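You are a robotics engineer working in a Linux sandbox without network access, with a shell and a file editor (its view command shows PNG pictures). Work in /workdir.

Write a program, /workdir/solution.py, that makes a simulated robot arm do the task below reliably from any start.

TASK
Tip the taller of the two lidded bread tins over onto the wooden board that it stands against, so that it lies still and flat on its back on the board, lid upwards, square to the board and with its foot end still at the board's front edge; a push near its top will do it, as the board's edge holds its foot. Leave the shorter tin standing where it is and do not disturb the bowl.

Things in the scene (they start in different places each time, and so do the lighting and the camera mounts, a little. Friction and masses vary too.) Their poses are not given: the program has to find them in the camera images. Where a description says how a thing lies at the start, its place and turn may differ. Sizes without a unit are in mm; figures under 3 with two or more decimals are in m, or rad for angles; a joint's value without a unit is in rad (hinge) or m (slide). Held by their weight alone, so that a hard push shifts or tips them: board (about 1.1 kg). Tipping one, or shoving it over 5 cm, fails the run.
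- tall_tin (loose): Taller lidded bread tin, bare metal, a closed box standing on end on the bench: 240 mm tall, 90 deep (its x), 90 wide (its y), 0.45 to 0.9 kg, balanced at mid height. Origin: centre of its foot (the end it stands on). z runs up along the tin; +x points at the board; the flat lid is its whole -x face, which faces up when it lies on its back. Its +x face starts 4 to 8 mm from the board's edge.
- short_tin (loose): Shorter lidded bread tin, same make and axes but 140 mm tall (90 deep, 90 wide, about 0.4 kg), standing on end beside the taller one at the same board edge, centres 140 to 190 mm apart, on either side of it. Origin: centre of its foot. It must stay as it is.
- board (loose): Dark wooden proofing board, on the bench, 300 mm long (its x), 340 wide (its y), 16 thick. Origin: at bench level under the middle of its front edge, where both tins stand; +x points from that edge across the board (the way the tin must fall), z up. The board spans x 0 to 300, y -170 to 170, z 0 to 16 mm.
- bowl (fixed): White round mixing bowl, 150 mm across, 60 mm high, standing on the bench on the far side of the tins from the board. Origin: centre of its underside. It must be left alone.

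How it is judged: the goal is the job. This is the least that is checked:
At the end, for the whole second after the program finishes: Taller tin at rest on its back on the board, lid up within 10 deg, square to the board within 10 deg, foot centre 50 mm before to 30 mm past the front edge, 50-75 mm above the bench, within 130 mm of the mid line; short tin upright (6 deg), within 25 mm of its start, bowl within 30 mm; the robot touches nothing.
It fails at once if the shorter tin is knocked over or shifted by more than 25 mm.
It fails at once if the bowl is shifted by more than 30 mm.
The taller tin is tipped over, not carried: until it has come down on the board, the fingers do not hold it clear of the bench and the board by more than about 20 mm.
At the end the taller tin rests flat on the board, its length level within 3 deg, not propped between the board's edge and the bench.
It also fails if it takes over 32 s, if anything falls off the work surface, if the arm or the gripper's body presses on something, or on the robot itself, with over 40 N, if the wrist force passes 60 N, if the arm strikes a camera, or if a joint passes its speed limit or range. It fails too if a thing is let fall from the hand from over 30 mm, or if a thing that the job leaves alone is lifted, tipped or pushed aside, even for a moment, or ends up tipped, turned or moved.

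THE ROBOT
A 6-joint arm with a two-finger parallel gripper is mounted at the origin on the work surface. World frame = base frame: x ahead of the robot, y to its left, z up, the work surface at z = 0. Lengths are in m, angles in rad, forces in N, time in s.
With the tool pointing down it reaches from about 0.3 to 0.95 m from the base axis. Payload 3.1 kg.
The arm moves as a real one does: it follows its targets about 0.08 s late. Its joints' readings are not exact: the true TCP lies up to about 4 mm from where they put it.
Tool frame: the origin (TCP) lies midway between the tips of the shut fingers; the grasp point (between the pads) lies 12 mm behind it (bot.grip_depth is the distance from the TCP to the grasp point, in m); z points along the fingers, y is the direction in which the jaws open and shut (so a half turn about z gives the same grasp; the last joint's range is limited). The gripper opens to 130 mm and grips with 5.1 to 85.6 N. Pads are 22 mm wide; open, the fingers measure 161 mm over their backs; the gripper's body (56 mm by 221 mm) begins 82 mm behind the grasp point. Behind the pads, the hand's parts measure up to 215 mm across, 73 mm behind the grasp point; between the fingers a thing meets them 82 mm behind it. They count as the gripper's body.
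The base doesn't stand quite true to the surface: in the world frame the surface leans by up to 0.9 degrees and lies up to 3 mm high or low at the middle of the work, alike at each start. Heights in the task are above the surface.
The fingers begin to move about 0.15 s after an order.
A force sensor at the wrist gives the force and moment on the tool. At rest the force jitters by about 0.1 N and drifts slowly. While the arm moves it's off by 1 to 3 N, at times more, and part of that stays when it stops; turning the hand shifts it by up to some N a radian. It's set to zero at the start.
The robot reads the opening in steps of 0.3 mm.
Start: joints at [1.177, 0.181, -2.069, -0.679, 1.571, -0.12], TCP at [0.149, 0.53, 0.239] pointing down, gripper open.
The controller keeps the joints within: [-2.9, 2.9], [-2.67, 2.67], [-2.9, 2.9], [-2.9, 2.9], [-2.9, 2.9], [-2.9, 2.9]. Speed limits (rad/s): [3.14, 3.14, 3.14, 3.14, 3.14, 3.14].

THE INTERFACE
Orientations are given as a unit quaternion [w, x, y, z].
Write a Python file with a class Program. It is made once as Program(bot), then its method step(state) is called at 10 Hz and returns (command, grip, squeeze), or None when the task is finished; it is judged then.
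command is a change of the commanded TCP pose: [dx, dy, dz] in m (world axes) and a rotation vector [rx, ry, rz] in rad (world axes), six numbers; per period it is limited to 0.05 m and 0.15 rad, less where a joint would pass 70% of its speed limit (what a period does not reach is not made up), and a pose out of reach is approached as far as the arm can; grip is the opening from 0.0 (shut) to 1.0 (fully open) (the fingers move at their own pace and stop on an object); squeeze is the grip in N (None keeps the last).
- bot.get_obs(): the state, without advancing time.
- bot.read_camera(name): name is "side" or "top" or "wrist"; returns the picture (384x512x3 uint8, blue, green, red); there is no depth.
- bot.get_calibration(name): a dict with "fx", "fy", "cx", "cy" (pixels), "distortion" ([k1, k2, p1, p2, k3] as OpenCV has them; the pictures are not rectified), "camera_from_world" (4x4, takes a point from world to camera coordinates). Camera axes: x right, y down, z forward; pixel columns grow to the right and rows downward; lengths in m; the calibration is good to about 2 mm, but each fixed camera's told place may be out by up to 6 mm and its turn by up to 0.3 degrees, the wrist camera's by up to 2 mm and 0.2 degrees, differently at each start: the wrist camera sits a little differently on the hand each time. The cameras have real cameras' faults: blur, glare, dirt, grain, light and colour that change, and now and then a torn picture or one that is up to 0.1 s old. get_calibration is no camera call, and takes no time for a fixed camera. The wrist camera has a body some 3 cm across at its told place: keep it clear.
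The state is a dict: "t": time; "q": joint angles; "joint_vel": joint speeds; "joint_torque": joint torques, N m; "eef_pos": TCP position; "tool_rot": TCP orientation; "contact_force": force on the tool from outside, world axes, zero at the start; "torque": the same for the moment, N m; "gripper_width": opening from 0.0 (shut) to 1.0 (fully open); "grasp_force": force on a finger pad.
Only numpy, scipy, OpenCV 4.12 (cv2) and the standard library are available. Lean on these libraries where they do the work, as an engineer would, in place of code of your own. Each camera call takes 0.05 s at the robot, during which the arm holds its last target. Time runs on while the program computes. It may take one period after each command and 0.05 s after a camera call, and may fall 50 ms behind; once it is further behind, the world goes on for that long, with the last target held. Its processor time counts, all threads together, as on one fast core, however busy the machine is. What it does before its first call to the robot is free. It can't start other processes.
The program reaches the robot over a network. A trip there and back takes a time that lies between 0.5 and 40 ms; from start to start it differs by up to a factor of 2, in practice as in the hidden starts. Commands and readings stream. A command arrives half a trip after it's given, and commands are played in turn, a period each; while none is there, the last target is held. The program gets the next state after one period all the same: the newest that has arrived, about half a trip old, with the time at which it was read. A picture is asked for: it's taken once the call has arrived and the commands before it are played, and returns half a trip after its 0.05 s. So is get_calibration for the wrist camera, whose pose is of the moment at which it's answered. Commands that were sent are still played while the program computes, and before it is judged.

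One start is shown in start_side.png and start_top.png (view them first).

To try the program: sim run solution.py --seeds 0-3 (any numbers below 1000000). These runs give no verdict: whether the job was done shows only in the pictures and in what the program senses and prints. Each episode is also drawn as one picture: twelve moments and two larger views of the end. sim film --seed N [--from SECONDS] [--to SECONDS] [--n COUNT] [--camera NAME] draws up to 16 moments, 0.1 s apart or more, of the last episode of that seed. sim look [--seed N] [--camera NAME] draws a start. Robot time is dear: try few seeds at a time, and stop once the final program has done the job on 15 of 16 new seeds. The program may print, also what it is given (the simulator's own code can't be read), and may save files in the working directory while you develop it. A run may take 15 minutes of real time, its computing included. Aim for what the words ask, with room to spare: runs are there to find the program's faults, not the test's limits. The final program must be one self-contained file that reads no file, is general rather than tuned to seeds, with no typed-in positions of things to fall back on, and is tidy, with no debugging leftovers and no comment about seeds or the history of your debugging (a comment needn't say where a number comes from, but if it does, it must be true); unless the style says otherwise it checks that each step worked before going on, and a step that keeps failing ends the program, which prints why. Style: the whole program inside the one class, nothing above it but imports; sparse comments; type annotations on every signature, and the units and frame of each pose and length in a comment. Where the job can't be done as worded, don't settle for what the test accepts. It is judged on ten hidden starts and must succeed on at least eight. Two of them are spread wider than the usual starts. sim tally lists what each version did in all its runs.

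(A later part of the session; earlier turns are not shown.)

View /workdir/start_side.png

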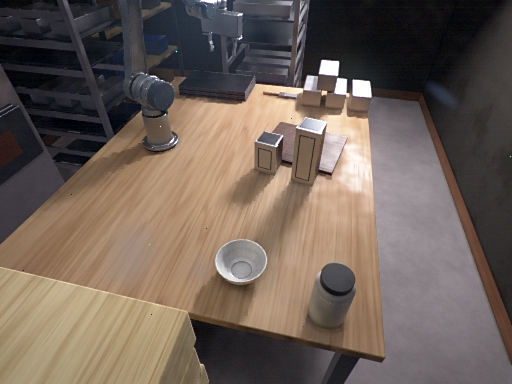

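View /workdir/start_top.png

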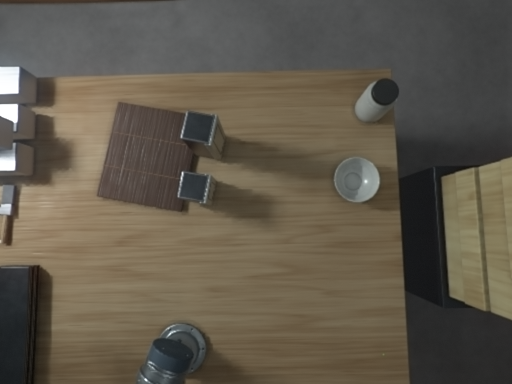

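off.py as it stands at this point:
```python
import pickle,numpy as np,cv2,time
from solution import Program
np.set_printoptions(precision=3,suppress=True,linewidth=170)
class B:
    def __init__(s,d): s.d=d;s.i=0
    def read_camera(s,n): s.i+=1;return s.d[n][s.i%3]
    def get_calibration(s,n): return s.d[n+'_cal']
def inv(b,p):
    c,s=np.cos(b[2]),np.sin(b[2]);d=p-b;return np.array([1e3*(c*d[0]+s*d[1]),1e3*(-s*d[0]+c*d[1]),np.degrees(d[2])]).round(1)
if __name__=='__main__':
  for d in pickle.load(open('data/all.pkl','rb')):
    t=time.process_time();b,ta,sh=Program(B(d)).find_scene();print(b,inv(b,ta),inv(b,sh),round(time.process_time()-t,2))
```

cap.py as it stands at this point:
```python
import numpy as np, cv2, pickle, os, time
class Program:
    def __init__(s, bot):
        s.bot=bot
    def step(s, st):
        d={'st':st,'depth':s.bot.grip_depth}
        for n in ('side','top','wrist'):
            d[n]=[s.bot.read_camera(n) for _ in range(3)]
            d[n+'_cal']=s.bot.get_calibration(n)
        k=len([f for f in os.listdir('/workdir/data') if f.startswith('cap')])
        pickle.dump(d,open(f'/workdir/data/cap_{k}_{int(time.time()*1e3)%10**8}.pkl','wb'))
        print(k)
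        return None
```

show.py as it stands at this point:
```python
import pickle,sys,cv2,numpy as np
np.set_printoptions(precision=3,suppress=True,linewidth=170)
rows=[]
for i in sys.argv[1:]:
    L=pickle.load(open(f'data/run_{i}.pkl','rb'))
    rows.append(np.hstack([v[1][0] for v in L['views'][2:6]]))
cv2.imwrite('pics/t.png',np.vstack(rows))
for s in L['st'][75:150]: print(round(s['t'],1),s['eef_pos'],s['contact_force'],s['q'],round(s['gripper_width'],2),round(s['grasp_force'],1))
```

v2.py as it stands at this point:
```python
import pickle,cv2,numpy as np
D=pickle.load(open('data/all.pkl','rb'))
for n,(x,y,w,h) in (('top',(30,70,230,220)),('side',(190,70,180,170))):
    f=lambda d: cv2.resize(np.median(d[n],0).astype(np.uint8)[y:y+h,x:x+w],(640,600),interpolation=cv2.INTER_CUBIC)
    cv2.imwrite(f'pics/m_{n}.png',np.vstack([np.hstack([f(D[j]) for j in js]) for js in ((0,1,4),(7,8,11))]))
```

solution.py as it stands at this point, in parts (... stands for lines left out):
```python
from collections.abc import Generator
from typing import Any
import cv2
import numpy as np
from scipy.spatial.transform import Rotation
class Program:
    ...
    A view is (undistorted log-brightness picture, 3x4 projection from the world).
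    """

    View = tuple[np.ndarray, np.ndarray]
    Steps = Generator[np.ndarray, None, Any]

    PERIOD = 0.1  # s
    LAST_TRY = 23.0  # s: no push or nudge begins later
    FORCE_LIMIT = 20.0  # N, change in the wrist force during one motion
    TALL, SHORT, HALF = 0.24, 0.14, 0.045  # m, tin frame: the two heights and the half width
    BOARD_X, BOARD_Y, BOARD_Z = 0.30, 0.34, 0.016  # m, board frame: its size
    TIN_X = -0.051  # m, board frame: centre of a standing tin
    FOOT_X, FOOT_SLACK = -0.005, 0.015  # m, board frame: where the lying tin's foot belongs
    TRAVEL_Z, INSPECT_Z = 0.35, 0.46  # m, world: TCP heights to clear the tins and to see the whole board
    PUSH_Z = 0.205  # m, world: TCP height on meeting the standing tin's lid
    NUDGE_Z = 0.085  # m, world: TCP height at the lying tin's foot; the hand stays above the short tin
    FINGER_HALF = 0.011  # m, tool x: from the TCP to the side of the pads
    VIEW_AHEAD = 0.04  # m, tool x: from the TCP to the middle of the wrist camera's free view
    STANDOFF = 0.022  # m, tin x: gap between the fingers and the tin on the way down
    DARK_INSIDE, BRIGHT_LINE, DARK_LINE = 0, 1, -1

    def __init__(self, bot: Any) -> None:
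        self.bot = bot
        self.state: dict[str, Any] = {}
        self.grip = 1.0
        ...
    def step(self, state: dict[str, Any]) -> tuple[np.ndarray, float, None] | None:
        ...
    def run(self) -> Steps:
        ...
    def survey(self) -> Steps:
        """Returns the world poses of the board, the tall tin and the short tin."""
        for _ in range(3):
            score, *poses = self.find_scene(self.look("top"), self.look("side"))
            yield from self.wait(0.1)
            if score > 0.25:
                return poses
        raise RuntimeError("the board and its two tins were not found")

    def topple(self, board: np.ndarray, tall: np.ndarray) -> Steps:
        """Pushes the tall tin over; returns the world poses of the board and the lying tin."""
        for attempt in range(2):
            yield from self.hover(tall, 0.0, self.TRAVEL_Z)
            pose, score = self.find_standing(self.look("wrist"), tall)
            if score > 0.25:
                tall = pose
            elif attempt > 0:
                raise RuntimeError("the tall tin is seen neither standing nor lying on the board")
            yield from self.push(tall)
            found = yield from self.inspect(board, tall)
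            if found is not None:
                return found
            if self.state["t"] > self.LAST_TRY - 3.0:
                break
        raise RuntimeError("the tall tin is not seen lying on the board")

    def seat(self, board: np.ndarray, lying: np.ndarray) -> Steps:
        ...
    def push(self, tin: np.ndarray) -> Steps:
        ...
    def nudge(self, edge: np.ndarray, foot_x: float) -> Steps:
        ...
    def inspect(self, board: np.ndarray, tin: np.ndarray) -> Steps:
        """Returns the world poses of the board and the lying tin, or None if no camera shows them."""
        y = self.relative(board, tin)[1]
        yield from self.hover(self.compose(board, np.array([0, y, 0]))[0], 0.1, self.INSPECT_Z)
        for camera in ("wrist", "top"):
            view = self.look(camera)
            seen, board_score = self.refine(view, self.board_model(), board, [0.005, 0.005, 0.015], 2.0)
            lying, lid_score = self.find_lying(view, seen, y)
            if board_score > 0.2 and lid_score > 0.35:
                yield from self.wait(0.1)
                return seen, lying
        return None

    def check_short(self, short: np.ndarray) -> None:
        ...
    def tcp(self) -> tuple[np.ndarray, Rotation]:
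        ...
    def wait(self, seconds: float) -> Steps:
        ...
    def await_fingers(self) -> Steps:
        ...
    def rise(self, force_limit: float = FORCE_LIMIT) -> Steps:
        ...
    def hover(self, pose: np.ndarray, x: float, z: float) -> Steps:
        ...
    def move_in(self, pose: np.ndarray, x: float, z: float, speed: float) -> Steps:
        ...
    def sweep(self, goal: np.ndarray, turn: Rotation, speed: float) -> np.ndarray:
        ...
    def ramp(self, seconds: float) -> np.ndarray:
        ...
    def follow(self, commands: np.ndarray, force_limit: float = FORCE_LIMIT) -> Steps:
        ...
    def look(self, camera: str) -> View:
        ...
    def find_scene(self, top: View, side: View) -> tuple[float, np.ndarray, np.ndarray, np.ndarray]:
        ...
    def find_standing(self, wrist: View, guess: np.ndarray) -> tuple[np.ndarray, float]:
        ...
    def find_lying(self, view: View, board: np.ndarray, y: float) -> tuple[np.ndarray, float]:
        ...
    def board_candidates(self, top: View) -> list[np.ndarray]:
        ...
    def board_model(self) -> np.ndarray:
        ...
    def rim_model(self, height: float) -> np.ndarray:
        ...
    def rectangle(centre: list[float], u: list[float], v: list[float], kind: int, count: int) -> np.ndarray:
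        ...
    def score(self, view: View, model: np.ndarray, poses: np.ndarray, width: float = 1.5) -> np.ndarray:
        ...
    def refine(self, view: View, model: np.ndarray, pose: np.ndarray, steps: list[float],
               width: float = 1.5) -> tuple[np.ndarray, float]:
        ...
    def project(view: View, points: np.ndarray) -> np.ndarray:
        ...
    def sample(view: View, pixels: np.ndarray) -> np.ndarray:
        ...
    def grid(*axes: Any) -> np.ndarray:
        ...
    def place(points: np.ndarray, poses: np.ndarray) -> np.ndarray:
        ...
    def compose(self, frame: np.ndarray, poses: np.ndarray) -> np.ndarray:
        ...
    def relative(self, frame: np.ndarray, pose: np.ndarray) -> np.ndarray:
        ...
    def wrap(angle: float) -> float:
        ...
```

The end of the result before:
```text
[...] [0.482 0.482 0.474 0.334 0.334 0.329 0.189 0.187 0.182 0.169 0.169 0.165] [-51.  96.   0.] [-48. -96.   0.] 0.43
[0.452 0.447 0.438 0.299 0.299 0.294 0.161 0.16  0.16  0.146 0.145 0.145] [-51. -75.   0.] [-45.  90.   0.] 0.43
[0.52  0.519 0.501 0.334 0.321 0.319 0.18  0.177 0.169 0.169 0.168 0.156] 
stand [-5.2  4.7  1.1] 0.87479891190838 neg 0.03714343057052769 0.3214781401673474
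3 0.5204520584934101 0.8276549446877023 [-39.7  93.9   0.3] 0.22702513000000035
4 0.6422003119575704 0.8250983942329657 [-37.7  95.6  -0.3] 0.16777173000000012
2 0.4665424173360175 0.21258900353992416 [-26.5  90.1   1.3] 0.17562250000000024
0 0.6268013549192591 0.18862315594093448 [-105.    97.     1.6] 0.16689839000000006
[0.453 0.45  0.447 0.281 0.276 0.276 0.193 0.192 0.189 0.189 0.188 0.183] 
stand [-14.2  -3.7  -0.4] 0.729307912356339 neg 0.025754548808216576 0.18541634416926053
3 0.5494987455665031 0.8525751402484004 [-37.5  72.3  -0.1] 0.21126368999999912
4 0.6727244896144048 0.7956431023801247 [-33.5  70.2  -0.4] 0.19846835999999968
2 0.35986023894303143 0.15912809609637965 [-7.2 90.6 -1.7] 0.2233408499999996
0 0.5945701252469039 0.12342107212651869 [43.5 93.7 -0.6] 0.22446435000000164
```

```bash
cd /workdir; python3 - <<'E'
s=open('solution.py').read()
s=s.replace("if score > 0.25:\n                return poses","if score > 0.3:\n                return poses").replace("if score > 0.25:\n                tall","if score > 0.4:\n                tall").replace("lid_score > 0.35","lid_score > 0.4").replace("STANDOFF = 0.022","STANDOFF = 0.028")
open('solution.py','w').write(s)
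E
cat solution.py devtail.py > dev.py && sim run dev.py --seeds 2-5
```

```text
seed 2: ran (21.0 s, 0.68 s of it while the program computed)
  peaks (forces smoothed over 0.04 s; joint_speed as a share of its limit): {'wrist_N': 3.18, 'joint_speed': 0.39}
  printed:
    Nudging the tin: foot -34 mm from the edge, -0.3 deg from square.
    The tall tin lies on the board: foot -2 mm from the edge, -0.4 deg from square.
    log 172911807
seed 3: ran (20.57 s, 0.61 s of it while the program computed)
  peaks (forces smoothed over 0.04 s; joint_speed as a share of its limit): {'wrist_N': 3.25, 'joint_speed': 0.44}
  printed:
    Nudging the tin: foot -29 mm from the edge, -0.7 deg from square.
    The tall tin lies on the board: foot +0 mm from the edge, +0.1 deg from square.
    log 172912144
seed 4: ran (20.26 s, 0.67 s of it while the program computed)
  peaks (forces smoothed over 0.04 s; joint_speed as a share of its limit): {'wrist_N': 4.02, 'joint_speed': 0.4}
  printed:
    Nudging the tin: foot -29 mm from the edge, -0.4 deg from square.
    The tall tin lies on the board: foot -2 mm from the edge, -0.4 deg from square.
    log 172912305
seed 5: ran (20.79 s, 0.73 s of it while the program computed)
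  peaks (forces smoothed over 0.04 s; joint_speed as a share of its limit): {'wrist_N': 3.52, 'joint_speed': 0.38}
  printed:
    Nudging the tin: foot -35 mm from the edge, -0.1 deg from square.
    The tall tin lies on the board: foot -3 mm from the edge, -0.4 deg from square.
    log 172911859
seed 2 drawn, picture: /workdir/pics/film_18_2.png
seed 3 drawn, picture: /workdir/pics/film_18_3.png
seed 4 drawn, picture: /workdir/pics/film_18_4.png
seed 5 drawn, picture: /workdir/pics/film_18_5.png
4 run
```

View /workdir/pics/film_18_5.png

```bash
cd /workdir; cat > audit.py <<'E'
from off import *
import sys
ims=[]
for i in sys.argv[1:]:
    L=pickle.load(open(f'data/run_{i}.pkl','rb'))
    def V(k):
        n,im,c,_=L['views'][k];return Program(B({n:im,n+'_cal':c})).look(n)
    P=Program(None);t0,t1=V(0),V(-1)
    sc,b,ta,sh=P.find_scene(t0,V(1));p,ss=P.find_standing(V(2),ta)
    R=lambda v,m,p:P.refine(v,m,p,[.002,.002,.015])
    s0=R(t0,P.rim_model(.14),sh);s1=R(t1,P.rim_model(.14),sh);b1=R(t1,P.board_model(),b)
    y=P.relative(b,ta)[1];l,sl=P.find_lying(t1,b1[0],y)
    bw,sbw=P.refine(V(-2),P.board_model(),b,[.005,.005,.015],2);lw,slw=P.find_lying(V(-2),bw,y)
    q=np.array([s['q'] for s in L['st']])
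    print(i,f'yaw{b[2]:.2f} rel{ta[2]-np.arctan2(ta[1],ta[0]):.2f} sc{sc:.2f} st{ss:.2f}',inv(ta,p),'| short',inv(s0[0],s1[0]),f'{s1[1]:.2f} board',inv(b,b1[0]),'| top',inv(b1[0],l),f'{sl:.2f} wr',inv(bw,lw),f'{slw:.2f} {sbw:.2f} qmax{abs(q).max():.2f}')
    ims.append(np.hstack([L['views'][-2][1][0],L['views'][-1][1][0][40:280,20:420].repeat(1,0).copy() if 0 else cv2.resize(L['views'][-1][1][0][40:280,20:420],(640,384))]))
if len(ims)%2: ims.append(0*ims[0])
m=np.vstack([np.hstack(ims[k:k+2]) for k in range(0,len(ims),2)]);cv2.imwrite('pics/t.png',cv2.resize(m,None,fx=.7,fy=.7,interpolation=cv2.INTER_AREA))
E
python3 audit.py 172911807 172912144 172912305 172911859; sim film --seed 5 --from 14.5 --to 18.5 --n 12 --camera side
```

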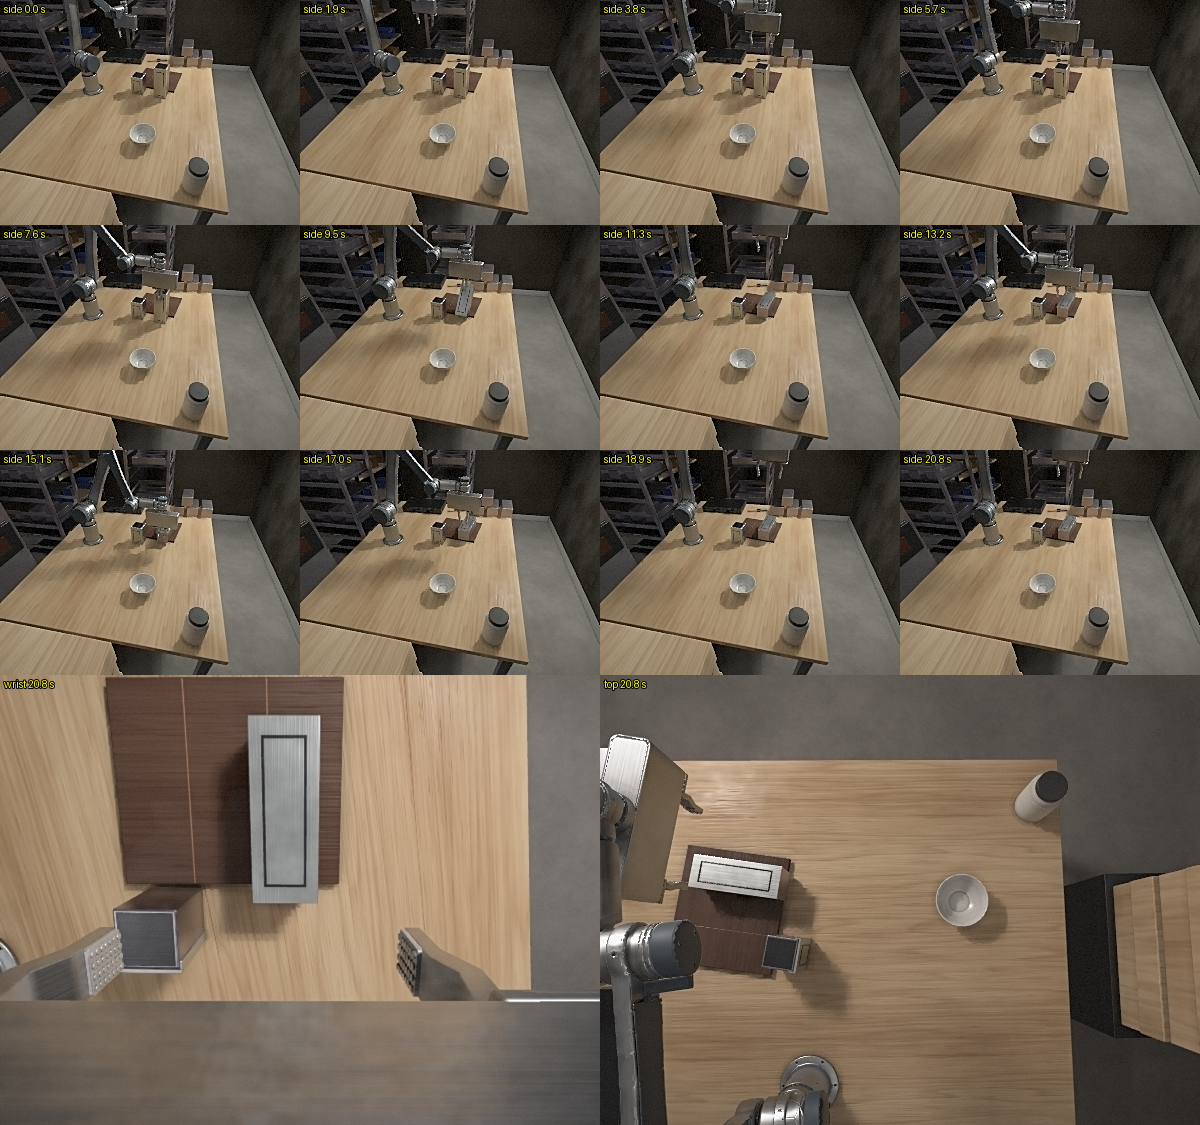

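```text
172911807 yaw1.25 rel1.56 sc0.55 st0.86 [-4.5  4.2 -1.5] | short [0. 0. 0.] 0.52 board [-7.  -1.   0.4] | top [ 3.3 87.8 -0.1] 0.58 wr [-1.7 89.3 -0.3] 0.91 0.49 qmax2.27
172912144 yaw1.69 rel1.89 sc0.55 st0.88 [ 0.   4.  -1.9] | short [ 0.  -0.  -0.6] 0.49 board [-3.5  2.5 -1.3] | top [-5.  72.8  0.6] 0.69 wr [-0.2 75.8 -0.3] 0.95 0.54 qmax2.60
172912305 yaw1.24 rel1.15 sc0.48 st0.90 [ 2.  -1.  -1.1] | short [0.  0.  0.2] 0.43 board [ 1. -0.  0.] | top [-10.2  85.8  -0.1] 0.75 wr [-2.2 86.3  0. ] 0.96 0.47 qmax2.44
172911859 yaw1.41 rel1.37 sc0.53 st0.91 [-0.2 -8.  -1.3] | short [0.  0.  0.6] 0.43 board [-0.5 -4.   1.1] | top [ -6.2 -87.4  -1. ] 0.80 wr [ -3.5 -87.6  -0.4] 0.93 0.59 qmax2.25
picture: /workdir/pics/part_1_5.png
```

View /workdir/pics/part_1_5.png

```bash
cd /workdir; cat > a2.py <<'E'
from off import *
import sys
for i in sys.argv[1:]:
    L=pickle.load(open(f'data/run_{i}.pkl','rb'))
    def V(k):
        n,im,c,_=L['views'][k];return Program(B({n:im,n+'_cal':c})).look(n)
    P=Program(None);sc,b,ta,sh=P.find_scene(V(0),V(1))
    bs=[P.refine(V(k),P.board_model(),b,[.005,.005,.015],2)[0] for k in range(2,len(L['views'])-1)]
    q=np.array([s['q'] for s in L['st']]);k=abs(q[:,2]).argmax();p=L['st'][k]['eef_pos']
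    print(i,[inv(b,x) for x in bs],q.min(0),q.max(0),'r',np.hypot(*p[:2]).round(3),p[2].round(3))
E
python3 a2.py 172911807 172912144 172912305 172911859
```

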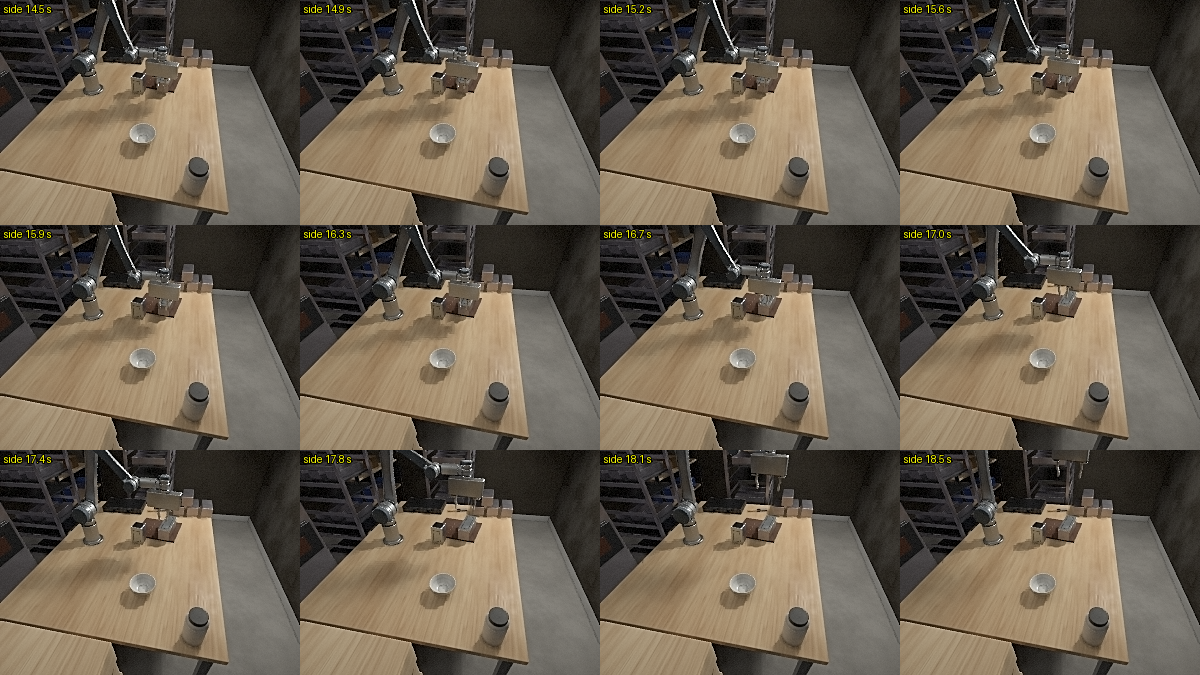

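```text
172911807 [array([-3.8, -0. , -1.1]), array([-5. , -0. , -0.2]), array([-10. ,  -1.2,   0. ])] [-0.602  0.025 -2.275 -1.196  1.565 -1.818] [ 1.176  0.494 -1.558 -0.015  1.578 -0.12 ] r 0.543 0.084
172912144 [array([-6.2, -5. ,  1.1]), array([-2.5, -2.5, -0.6]), array([-7.5, -2.5, -0.6])] [-0.525 -0.284 -2.604 -1.422  1.565 -2.177] [ 1.176  0.403 -1.814  0.038  1.577 -0.12 ] r 0.425 0.085
172912305 [array([ 8.8, -3.7, -1.7]), array([-2.5, -6.3,  0. ]), array([-6.3, -6.3,  0. ])] [-0.215 -0.129 -2.437 -1.303  1.565 -1.434] [ 1.176  0.456 -1.577 -0.015  1.578 -0.12 ] r 0.485 0.084
172911859 [array([  1.2, -10. ,   1.5]), array([-1.3, -7.5,  0.2]), array([-2.5, -7.5,  0.2])] [-0.24   0.031 -2.25  -1.181  1.564 -1.63 ] [ 1.176  0.513 -1.485 -0.01   1.578 -0.12 ] r 0.552 0.084
```

```bash
cd /workdir; sed -i 's/FOOT_X, FOOT_SLACK = -0.005, 0.015/FOOT_X, FOOT_SLACK = -0.008, 0.014/; s/LAST_TRY = 23.0/LAST_TRY = 21.5/' solution.py; sed 's/) > 2.3$/) > 0.0/' solution.py | cat - devtail.py > devflip.py; diff <(cat solution.py devtail.py) devflip.py; sim run devflip.py --seeds 8-9 | tee o.txt; python3 audit.py $(awk '/log /{print $2}' o.txt); python3 a2.py $(awk '/log /{print $2}' o.txt)
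```

View /workdir/pics/t.png

```text
54c54
<             self.half_turn = abs(self.wrap(tall[2] - np.arctan2(tall[1], tall[0]))) > 2.3
---
>             self.half_turn = abs(self.wrap(tall[2] - np.arctan2(tall[1], tall[0]))) > 0.0
seed 8: ran (22.52 s, 0.76 s of it while the program computed)
  peaks (forces smoothed over 0.04 s; joint_speed as a share of its limit): {'wrist_N': 2.79, 'joint_speed': 0.34}
  printed:
    Nudging the tin: foot -32 mm from the edge, -0.3 deg from square.
    The tall tin lies on the board: foot -5 mm from the edge, +0.1 deg from square.
    log 173581350
seed 9: ran (22.81 s, 0.65 s of it while the program computed)
  peaks (forces smoothed over 0.04 s; joint_speed as a share of its limit): {'wrist_N': 3.3, 'joint_speed': 0.36}
  printed:
    Nudging the tin: foot -35 mm from the edge, -0.6 deg from square.
    The tall tin lies on the board: foot -9 mm from the edge, -1.3 deg from square.
    log 173581435
seed 8 drawn, picture: /workdir/pics/film_20_8.png
seed 9 drawn, picture: /workdir/pics/film_20_9.png
2 run
173581350 yaw1.87 rel1.95 sc0.58 st0.95 [ 1.3  1.2 -1.3] | short [-0.   0.5  0.2] 0.50 board [-0.5  1.  -0.2] | top [ -3.  -84.1  -0.6] 0.84 wr [ -5.  -83.1   0.3] 0.92 0.59 qmax2.14
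173581435 yaw1.83 rel2.11 sc0.49 st0.89 [-0.3 11.   2.4] | short [-0.  -0.5 -0.6] 0.42 board [ 4.  -5.   1.7] | top [-12.8 -73.    0. ] 0.75 wr [ -9.2 -65.8  -1.3] 0.90 0.45 qmax2.18
173581350 [array([ 2.5, -3.7, -0.2]), array([ 3.7, -2.5, -0.2]), array([ 3.7, -2.5, -0.6])] [-0.304  0.025 -2.145 -1.115  1.565 -0.12 ] [ 1.176  0.562 -1.549 -0.014  1.576  1.404] r 0.589 0.085
173581435 [array([-5. , -0. , -0.2]), array([-5. , -3.8,  1.9]), array([-3.6, -4.9,  2.8])] [-0.5   -0.062 -2.177 -1.134  1.565 -0.12 ] [ 1.176  0.563 -1.62  -0.012  1.577  1.21 ] r 0.578 0.085
```

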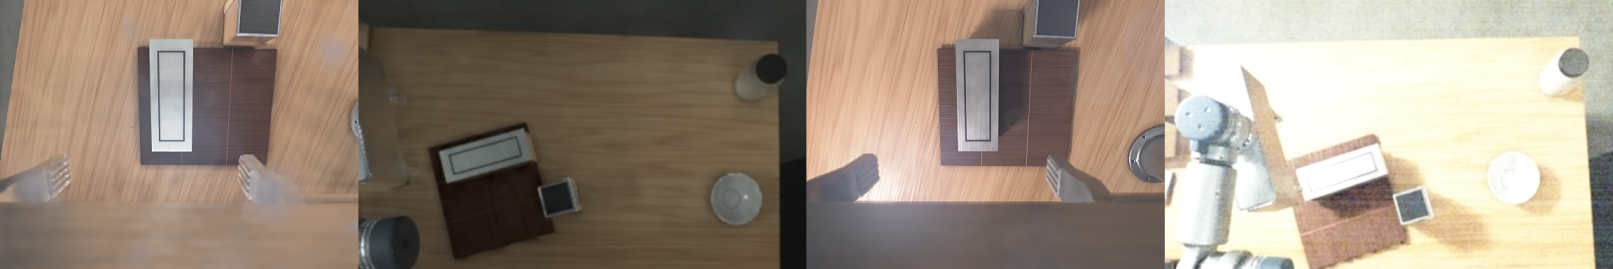

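```bash
cd /workdir; cat > a3.py <<'E'
from off import *
import sys
o=[]
for i in sys.argv[1:]:
    L=pickle.load(open(f'data/run_{i}.pkl','rb'))
    def V(k):
        n,im,c,_=L['views'][k];return Program(B({n:im,n+'_cal':c})).look(n)
    P=Program(None);sc,b,ta,sh=P.find_scene(V(0),V(1))
    r=[]
    for k in [0]+list(range(3,len(L['views']))):
        v=V(k);w=4 if L['views'][k][0]=='wrist' else 2.5
        p,_=P.refine(v,P.board_model(),b,[.006,.006,.02],w);p,s=P.refine(v,P.board_model(),p,[.002,.002,.007],w/2);r.append((inv(b,p).tolist(),round(s,2)))
    print(i,r)
    g=P.grid(np.arange(.35,-.15,-.001),np.arange(.22,-.22,-.001),[.016])
    if i==sys.argv[1]:
      for k in (0,-1,3,4):
        v=V(k);im=P.sample(v,P.project(v,P.place(g,b)).reshape(500,-1,2));im=np.clip(np.exp(im)-20,0,255).astype(np.uint8);cv2.rectangle(im,(50,50),(390,350),0,1);o.append(im)
cv2.imwrite('pics/t.png',np.hstack(o))
E
python3 a3.py 173581435 173581350 172911807 172912144 172912305 172911859
```

View /workdir/pics/t.png

```text
173581435 [([0.5, -0.5, -0.0], 0.45), ([-4.5, -3.0, 1.9], 0.42), ([-3.3, -4.9, 2.7], 0.45), ([3.1, -5.1, 1.5], 0.4)]
173581350 [([0.5, 0.0, -0.0], 0.62), ([3.4, -2.6, -0.1], 0.63), ([4.0, -2.0, -0.7], 0.59), ([-0.0, 1.5, -0.4], 0.66)]
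172911807 [([0.5, -0.4, 0.0], 0.57), ([-5.0, -0.5, -0.1], 0.54), ([-10.5, -0.5, -0.2], 0.5), ([-17.0, -2.5, 0.9], 0.33)]
172912144 [([0.5, 0.0, -0.1], 0.55), ([-2.1, -2.1, -0.8], 0.51), ([-8.0, -1.4, -1.0], 0.54), ([-17.1, 1.2, -0.5], 0.37)]
172912305 [([0.5, -0.0, 0.0], 0.44), ([-6.0, -7.5, 0.4], 0.45), ([-6.6, -7.5, 0.4], 0.48), ([1.0, 0.5, -0.1], 0.38)]
172911859 [([0.0, -2.5, 0.6], 0.53), ([-1.5, -8.0, 0.3], 0.54), ([-3.0, -7.5, 0.2], 0.59), ([-0.1, -3.3, 0.7], 0.44)]
```

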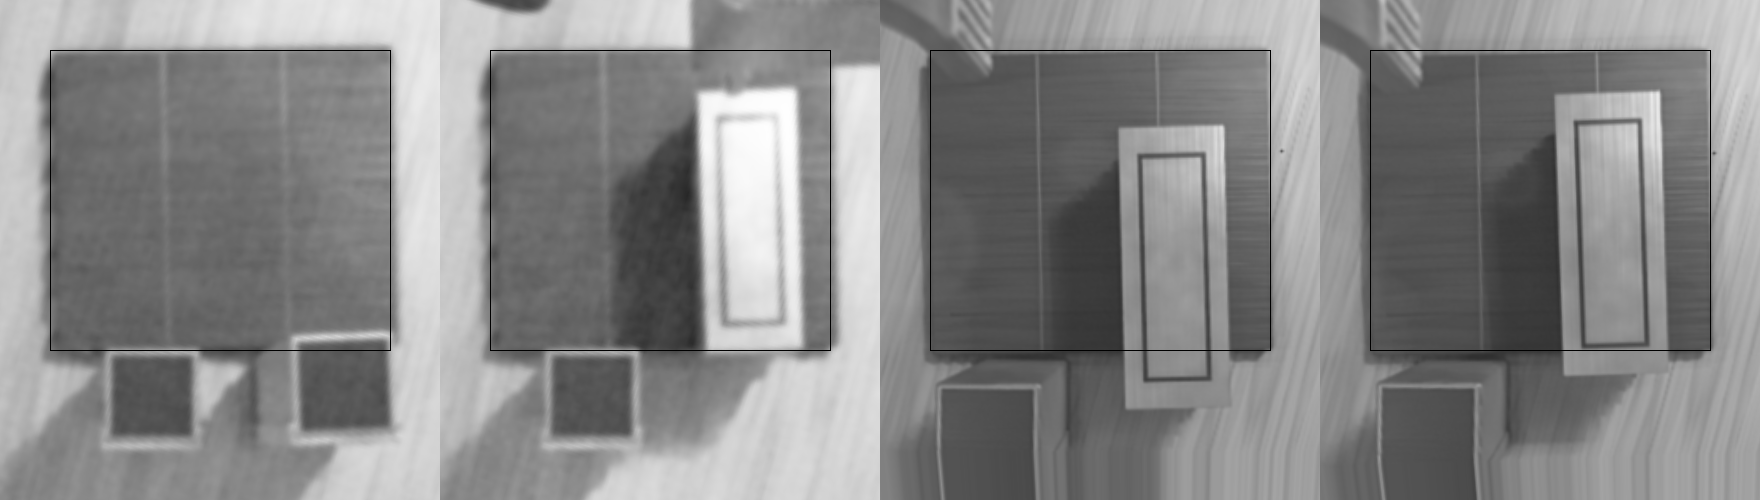

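```bash
cd /workdir; sed -n 195,275p solution.py; python3 -m pyflakes solution.py 2>&1 | head; sim run solution.py --seeds 100-107
```

```text

    def ramp(self, seconds: float) -> np.ndarray:
        """Smooth progress from 0 to 1, one value a period, whose top rate is at most 1 / seconds."""
        count = max(3, int(np.ceil(np.pi / 2 * seconds / self.PERIOD)))
        return (1 - np.cos(np.linspace(0, np.pi, count + 1))) / 2

    def follow(self, commands: np.ndarray, force_limit: float = FORCE_LIMIT) -> Steps:
        """Plays the commands and lets the arm settle, watching the wrist force."""
        rest = np.array(self.state["contact_force"])
        for command in np.vstack([commands, np.zeros((3, 6))]):
            yield command
            if np.linalg.norm(self.state["contact_force"] - rest) > force_limit:
                raise RuntimeError("the hand met an obstacle")

    # Vision

    def look(self, camera: str) -> View:
        """The median of three pictures, which drops a torn one."""
        picture = np.median([self.bot.read_camera(camera).mean(axis=2) for _ in range(3)], axis=0)
        cal = self.bot.get_calibration(camera)
        lens = np.array([[cal["fx"], 0, cal["cx"]], [0, cal["fy"], cal["cy"]], [0, 0, 1]])
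        picture = cv2.undistort(np.log(picture + 20).astype(np.float32), lens, np.array(cal["distortion"]))
        return cv2.GaussianBlur(picture, (0, 0), 0.6), lens @ np.array(cal["camera_from_world"])[:3]

    def find_scene(self, top: View, side: View) -> tuple[float, np.ndarray, np.ndarray, np.ndarray]:
        """Score and world poses of the board, the tall tin and the short tin that fit best together."""
        ys = np.arange(-0.15, 0.15, 0.003)
        spots = self.grid(self.TIN_X + np.arange(-0.009, 0.01, 0.003), ys, [0.0])
        shifts = self.grid(np.arange(-0.028, 0.029, 0.004), np.arange(-0.021, 0.022, 0.003), [0.0])
        groove = self.rectangle([-self.HALF, 0, self.TALL / 2], [0, 0.0275, 0], [0, 0, 0.096], self.DARK_LINE, 12)
        found = []
        for board in self.board_candidates(top):
            board, board_score = self.refine(top, self.board_model(), board, [0.003, 0.003, 0.015])
            poses = self.compose(board, spots)
            rims = [self.score(top, self.rim_model(h), poses).reshape(-1, len(ys)) for h in (self.TALL, self.SHORT)]
            for apart in (ys[:, None] - ys, ys - ys[:, None]):
                pair = np.where((apart > 0.12) & (apart < 0.21), rims[0].max(0)[:, None] + rims[1].max(0), -np.inf)
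                columns = np.unravel_index(pair.argmax(), pair.shape)
                tall, short = (poses[rim[:, j].argmax() * len(ys) + j] for rim, j in zip(rims, columns))
                lid_score = self.score(side, groove, self.compose(tall, shifts)).max()
                found.append(((board_score + pair.max() + lid_score) / 4, board, tall, short))
        return max(found, key=lambda scene: scene[0])

    def find_standing(self, wrist: View, guess: np.ndarray) -> tuple[np.ndarray, float]:
        """World pose and score of the tall tin near a guess, from the dark panel inside its rim."""
        panel = self.rectangle([0.003, 0, self.TALL], [0.037, 0, 0], [0, 0.037, 0], self.DARK_INSIDE, 12)
        near = np.arange(-0.024, 0.025, 0.002)
        poses = self.compose(guess, self.grid(near, near, np.radians([-3, 0, 3])))
        pose = poses[self.score(wrist, panel, poses, 2.5).argmax()]
        return self.refine(wrist, panel, pose, [0.001, 0.001, 0.015], 2.0)

    def find_lying(self, view: View, board: np.ndarray, y: float) -> tuple[np.ndarray, float]:
        """World pose and score of the tall tin lying lid up near y (m, board frame)."""
        centre = [0, 0, self.BOARD_Z + 2 * self.HALF]
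        groove = self.rectangle(centre, [0.096, 0, 0], [0, 0.0275, 0], self.DARK_LINE, 8)
        # Run clockwise, the outline counts as dark outside.
        outline = self.rectangle(centre, [self.TALL / 2, 0, 0], [0, -self.HALF, 0], self.DARK_INSIDE, 5)
        lid = np.vstack([groove, outline])
        poses = self.compose(board, self.grid(np.arange(0.0, 0.17, 0.003), y + np.arange(-0.03, 0.031, 0.003),
                                              np.radians(np.arange(-14, 15, 2))))
        pose = poses[self.score(view, lid, poses, 2.0).argmax()]
        pose, score = self.refine(view, lid, pose, [0.001, 0.001, 0.01], 2.0)
        return self.compose(pose, np.array([-self.TALL / 2, 0, 0]))[0], score

    def board_candidates(self, top: View) -> list[np.ndarray]:
        """World poses that fit the board's outline best, each in both of its half turns."""
        cell, reach = 0.005, 48  # m per cell of the bench map; cells in the board's half diagonal
        xs, ys = np.arange(0.1, 1.1, cell), np.arange(-0.7, 0.7, cell)
        plane = self.grid(xs, ys, [self.BOARD_Z]).reshape(len(xs), len(ys), 3)
        bench = cv2.GaussianBlur(self.sample(top, self.project(top, plane)), (0, 0), 1.0)
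        slope = np.array(np.gradient(bench))
        slope /= np.linalg.norm(slope, axis=0) + 0.04
        model = self.board_model()
        peaks = []
        for yaw in np.radians(np.arange(0, 180, 3)):
            turn = np.array([0, 0, yaw])
            cells = np.round(self.place(model[:, :3] - [self.BOARD_X / 2, 0, 0], turn)[0] / cell).astype(int) + reach
            tangent = self.place(model[:, 3:6], turn)[0]
            outward = np.zeros((2, 2 * reach + 1, 2 * reach + 1), np.float32)
            outward[:, cells[:, 0], cells[:, 1]] = tangent[:, 1], -tangent[:, 0]
            fit = sum(cv2.filter2D(s, -1, k) for s, k in zip(slope, outward))
seed 100: ran (20.73 s, 0.68 s of it while the program computed)
  peaks (forces smoothed over 0.04 s; joint_speed as a share of its limit): {'wrist_N': 3.16, 'joint_speed': 0.37}
  printed:
    Nudging the tin: foot -32 mm from the edge, +0.0 deg from square.
    The tall tin lies on the board: foot -4 mm from the edge, +1.4 deg from square.
seed 101: ran (20.43 s, 0.68 s of it while the program computed)
  peaks (forces smoothed over 0.04 s; joint_speed as a share of its limit): {'wrist_N': 3.05, 'joint_speed': 0.43}
  printed:
    Nudging the tin: foot -26 mm from the edge, +0.0 deg from square.
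    The tall tin lies on the board: foot -4 mm from the edge, -1.3 deg from square.
seed 102: ran (20.5 s, 0.68 s of it while the program computed)
  peaks (forces smoothed over 0.04 s; joint_speed as a share of its limit): {'wrist_N': 2.97, 'joint_speed': 0.42}
  printed:
    Nudging the tin: foot -33 mm from the edge, +0.3 deg from square.
    The tall tin lies on the board: foot -4 mm from the edge, +0.1 deg from square.
seed 103: ran (21.6 s, 0.64 s of it while the program computed)
  peaks (forces smoothed over 0.04 s; joint_speed as a share of its limit): {'wrist_N': 3.13, 'joint_speed': 0.37}
  printed:
    Nudging the tin: foot -37 mm from the edge, -0.1 deg from square.
    The tall tin lies on the board: foot -1 mm from the edge, +0.3 deg from square.
seed 104: ran (5.23 s, 1.07 s of it while the program computed)
  peaks (forces smoothed over 0.04 s; joint_speed as a share of its limit): {'wrist_N': 2.24, 'joint_speed': 0.28}
  printed:
    Stopped: the board and its two tins were not found.
seed 105: ran (20.56 s, 0.75 s of it while the program computed)
  peaks (forces smoothed over 0.04 s; joint_speed as a share of its limit): {'wrist_N': 3.28, 'joint_speed': 0.42}
  printed:
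    Nudging the tin: foot -30 mm from the edge, -0.3 deg from square.
    The tall tin lies on the board: foot -4 mm from the edge, -1.0 deg from square.
seed 106: ran (22.02 s, 0.7 s of it while the program computed)
  peaks (forces smoothed over 0.04 s; joint_speed as a share of its limit): {'wrist_N': 3.17, 'joint_speed': 0.36}
  printed:
    Nudging the tin: foot -26 mm from the edge, -0.1 deg from square.
    The tall tin lies on the board: foot -3 mm from the edge, +0.6 deg from square.
seed 107: ran (20.53 s, 0.64 s of it while the program computed)
  peaks (forces smoothed over 0.04 s; joint_speed as a share of its limit): {'wrist_N': 3.18, 'joint_speed': 0.44}
  printed:
    Nudging the tin: foot -34 mm from the edge, +0.0 deg from square.
    The tall tin lies on the board: foot -3 mm from the edge, -0.3 deg from square.
seed 100 drawn, picture: /workdir/pics/film_28_100.png
seed 101 drawn, picture: /workdir/pics/film_28_101.png
seed 102 drawn, picture: /workdir/pics/film_28_102.png
seed 103 drawn, picture: /workdir/pics/film_28_103.png
seed 104 drawn, picture: /workdir/pics/film_28_104.png
seed 105 drawn, picture: /workdir/pics/film_28_105.png
seed 106 drawn, picture: /workdir/pics/film_28_106.png
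seed 107 drawn, picture: /workdir/pics/film_28_107.png
8 run
```

```bash
cd /workdir; cat > cap.py <<'E'
import pickle, time
class Program:
    def __init__(s, bot):
        s.bot=bot; s.id=int(time.time()*1e4)%10**9
    def step(s, st):
        d={}
        for n in ('top','side'):
            d[n]=[s.bot.read_camera(n) for _ in range(3)]
            d[n+'_cal']=s.bot.get_calibration(n)
        pickle.dump(d,open(f'/workdir/data/c_{s.id}.pkl','wb')); print('cap',s.id)
E
sim run cap.py --seeds 104 | tee c1.txt | grep cap; sim run cap.py --seeds 200-229 > c2.txt
cat > o3.py <<'E'
from off import *
import solution,re,sys
D=[pickle.load(open(f'data/c_{i}.pkl','rb')) for f in('c1.txt','c2.txt') for i in re.findall(r'cap (\d+)',open(f).read())]+pickle.load(open('data/all.pkl','rb'))
pickle.dump(D,open('data/all2.pkl','wb'))
for k,d in enumerate(D[:31]):
    P=Program(B(d));sc,b,ta,sh=P.find_scene(P.look('top'),P.look('side'));print(k,round(sc,2),b,inv(b,ta),inv(b,sh))
cv2.imwrite('pics/t.png',cv2.resize(np.hstack([D[0]['top'][0],D[0]['side'][0]]),None,fx=1.8,fy=1.8))
E
python3 o3.py
```

View /workdir/pics/t.png

```text
    cap 174479391
0 0.27 [0.105 0.781 4.72 ] [-51. -48.   0.] [-42. 144.   0.]
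1 0.5 [0.511 0.033 1.376] [-54. -78.   0.] [-51.  93.   0.]
2 0.6 [ 0.592 -0.078  1.698] [-48. -84.   0.] [-45.  90.   0.]
3 0.65 [ 0.549 -0.176  1.769] [-51.  90.   0.] [-51. -87.   0.]
4 0.5 [0.511 0.033 1.376] [-54. -78.   0.] [-51.  93.   0.]
5 0.58 [0.624 0.019 1.376] [-51. -87.   0.] [-45.  90.   0.]
6 0.55 [ 0.542 -0.062  1.361] [-54. -87.   0.] [-48. 105.   0.]
7 0.53 [ 0.53  -0.098  1.466] [-45.  90.   0.] [-48. -93.   0.]
8 0.49 [ 0.537 -0.038  1.676] [-51.  93.   0.] [-48. -84.   0.]
9 0.5 [0.696 0.093 1.649] [-51.  78.   0.] [-48. -78.   0.]
10 0.55 [0.591 0.035 1.178] [-51.  81.   0.] [-51. -78.   0.]
11 0.61 [ 0.654 -0.074  1.713] [-45.  81.   0.] [-48. -84.   0.]
12 0.39 [ 0.495 -0.069  1.746] [-51. -72.   0.] [-48.  81.   0.]
13 0.59 [ 0.497 -0.185  1.851] [-54.  81.   0.] [-54. -99.   0.]
14 0.24 [0.702 0.794 4.75 ] [-60. -48.   0.] [-42.  75.   0.]
15 0.55 [ 0.524 -0.01   1.96 ] [-51.  90.   0.] [-51. -75.   0.]
16 0.2 [ 0.574  0.653 -0.004] [-51. -12.   0.] [ -45. -132.    0.]
17 0.3 [0.708 0.813 4.723] [-42.  57.   0.] [-60. -81.   0.]
18 0.45 [ 0.577 -0.087  1.739] [-45.  63.   0.] [-45. -78.   0.]
19 0.48 [ 0.543 -0.027  1.728] [-48.  78.   0.] [-51. -93.   0.]
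20 0.51 [ 0.602 -0.012  2.061] [-51.  75.   0.] [-54. -75.   0.]
21 0.61 [ 0.636 -0.189  1.982] [-45.  69.   0.] [-45. -84.   0.]
22 0.46 [0.526 0.005 1.754] [-51. -78.   0.] [-54.  84.   0.]
23 0.53 [ 0.506 -0.054  1.941] [-42. -96.   0.] [-45.  78.   0.]
24 0.33 [0.566 0.004 1.44 ] [-48. -78.   0.] [-51.  87.   0.]
25 0.56 [ 0.488 -0.142  1.275] [-45. -81.   0.] [-48.  81.   0.]
26 0.56 [ 0.498 -0.029  1.369] [-48. -78.   0.] [-51.  96.   0.]
27 0.53 [0.484 0.06  1.9  ] [-45. -99.   0.] [-45.  84.   0.]
28 0.56 [ 0.623 -0.165  1.5  ] [-54.  75.   0.] [-51. -87.   0.]
29 0.46 [ 0.601 -0.008  1.41 ] [-51. -84.   0.] [-54.  96.   0.]
30 0.24 [0.873 0.633 3.108] [ -45. -114.    0.] [-42.  87.   0.]
```

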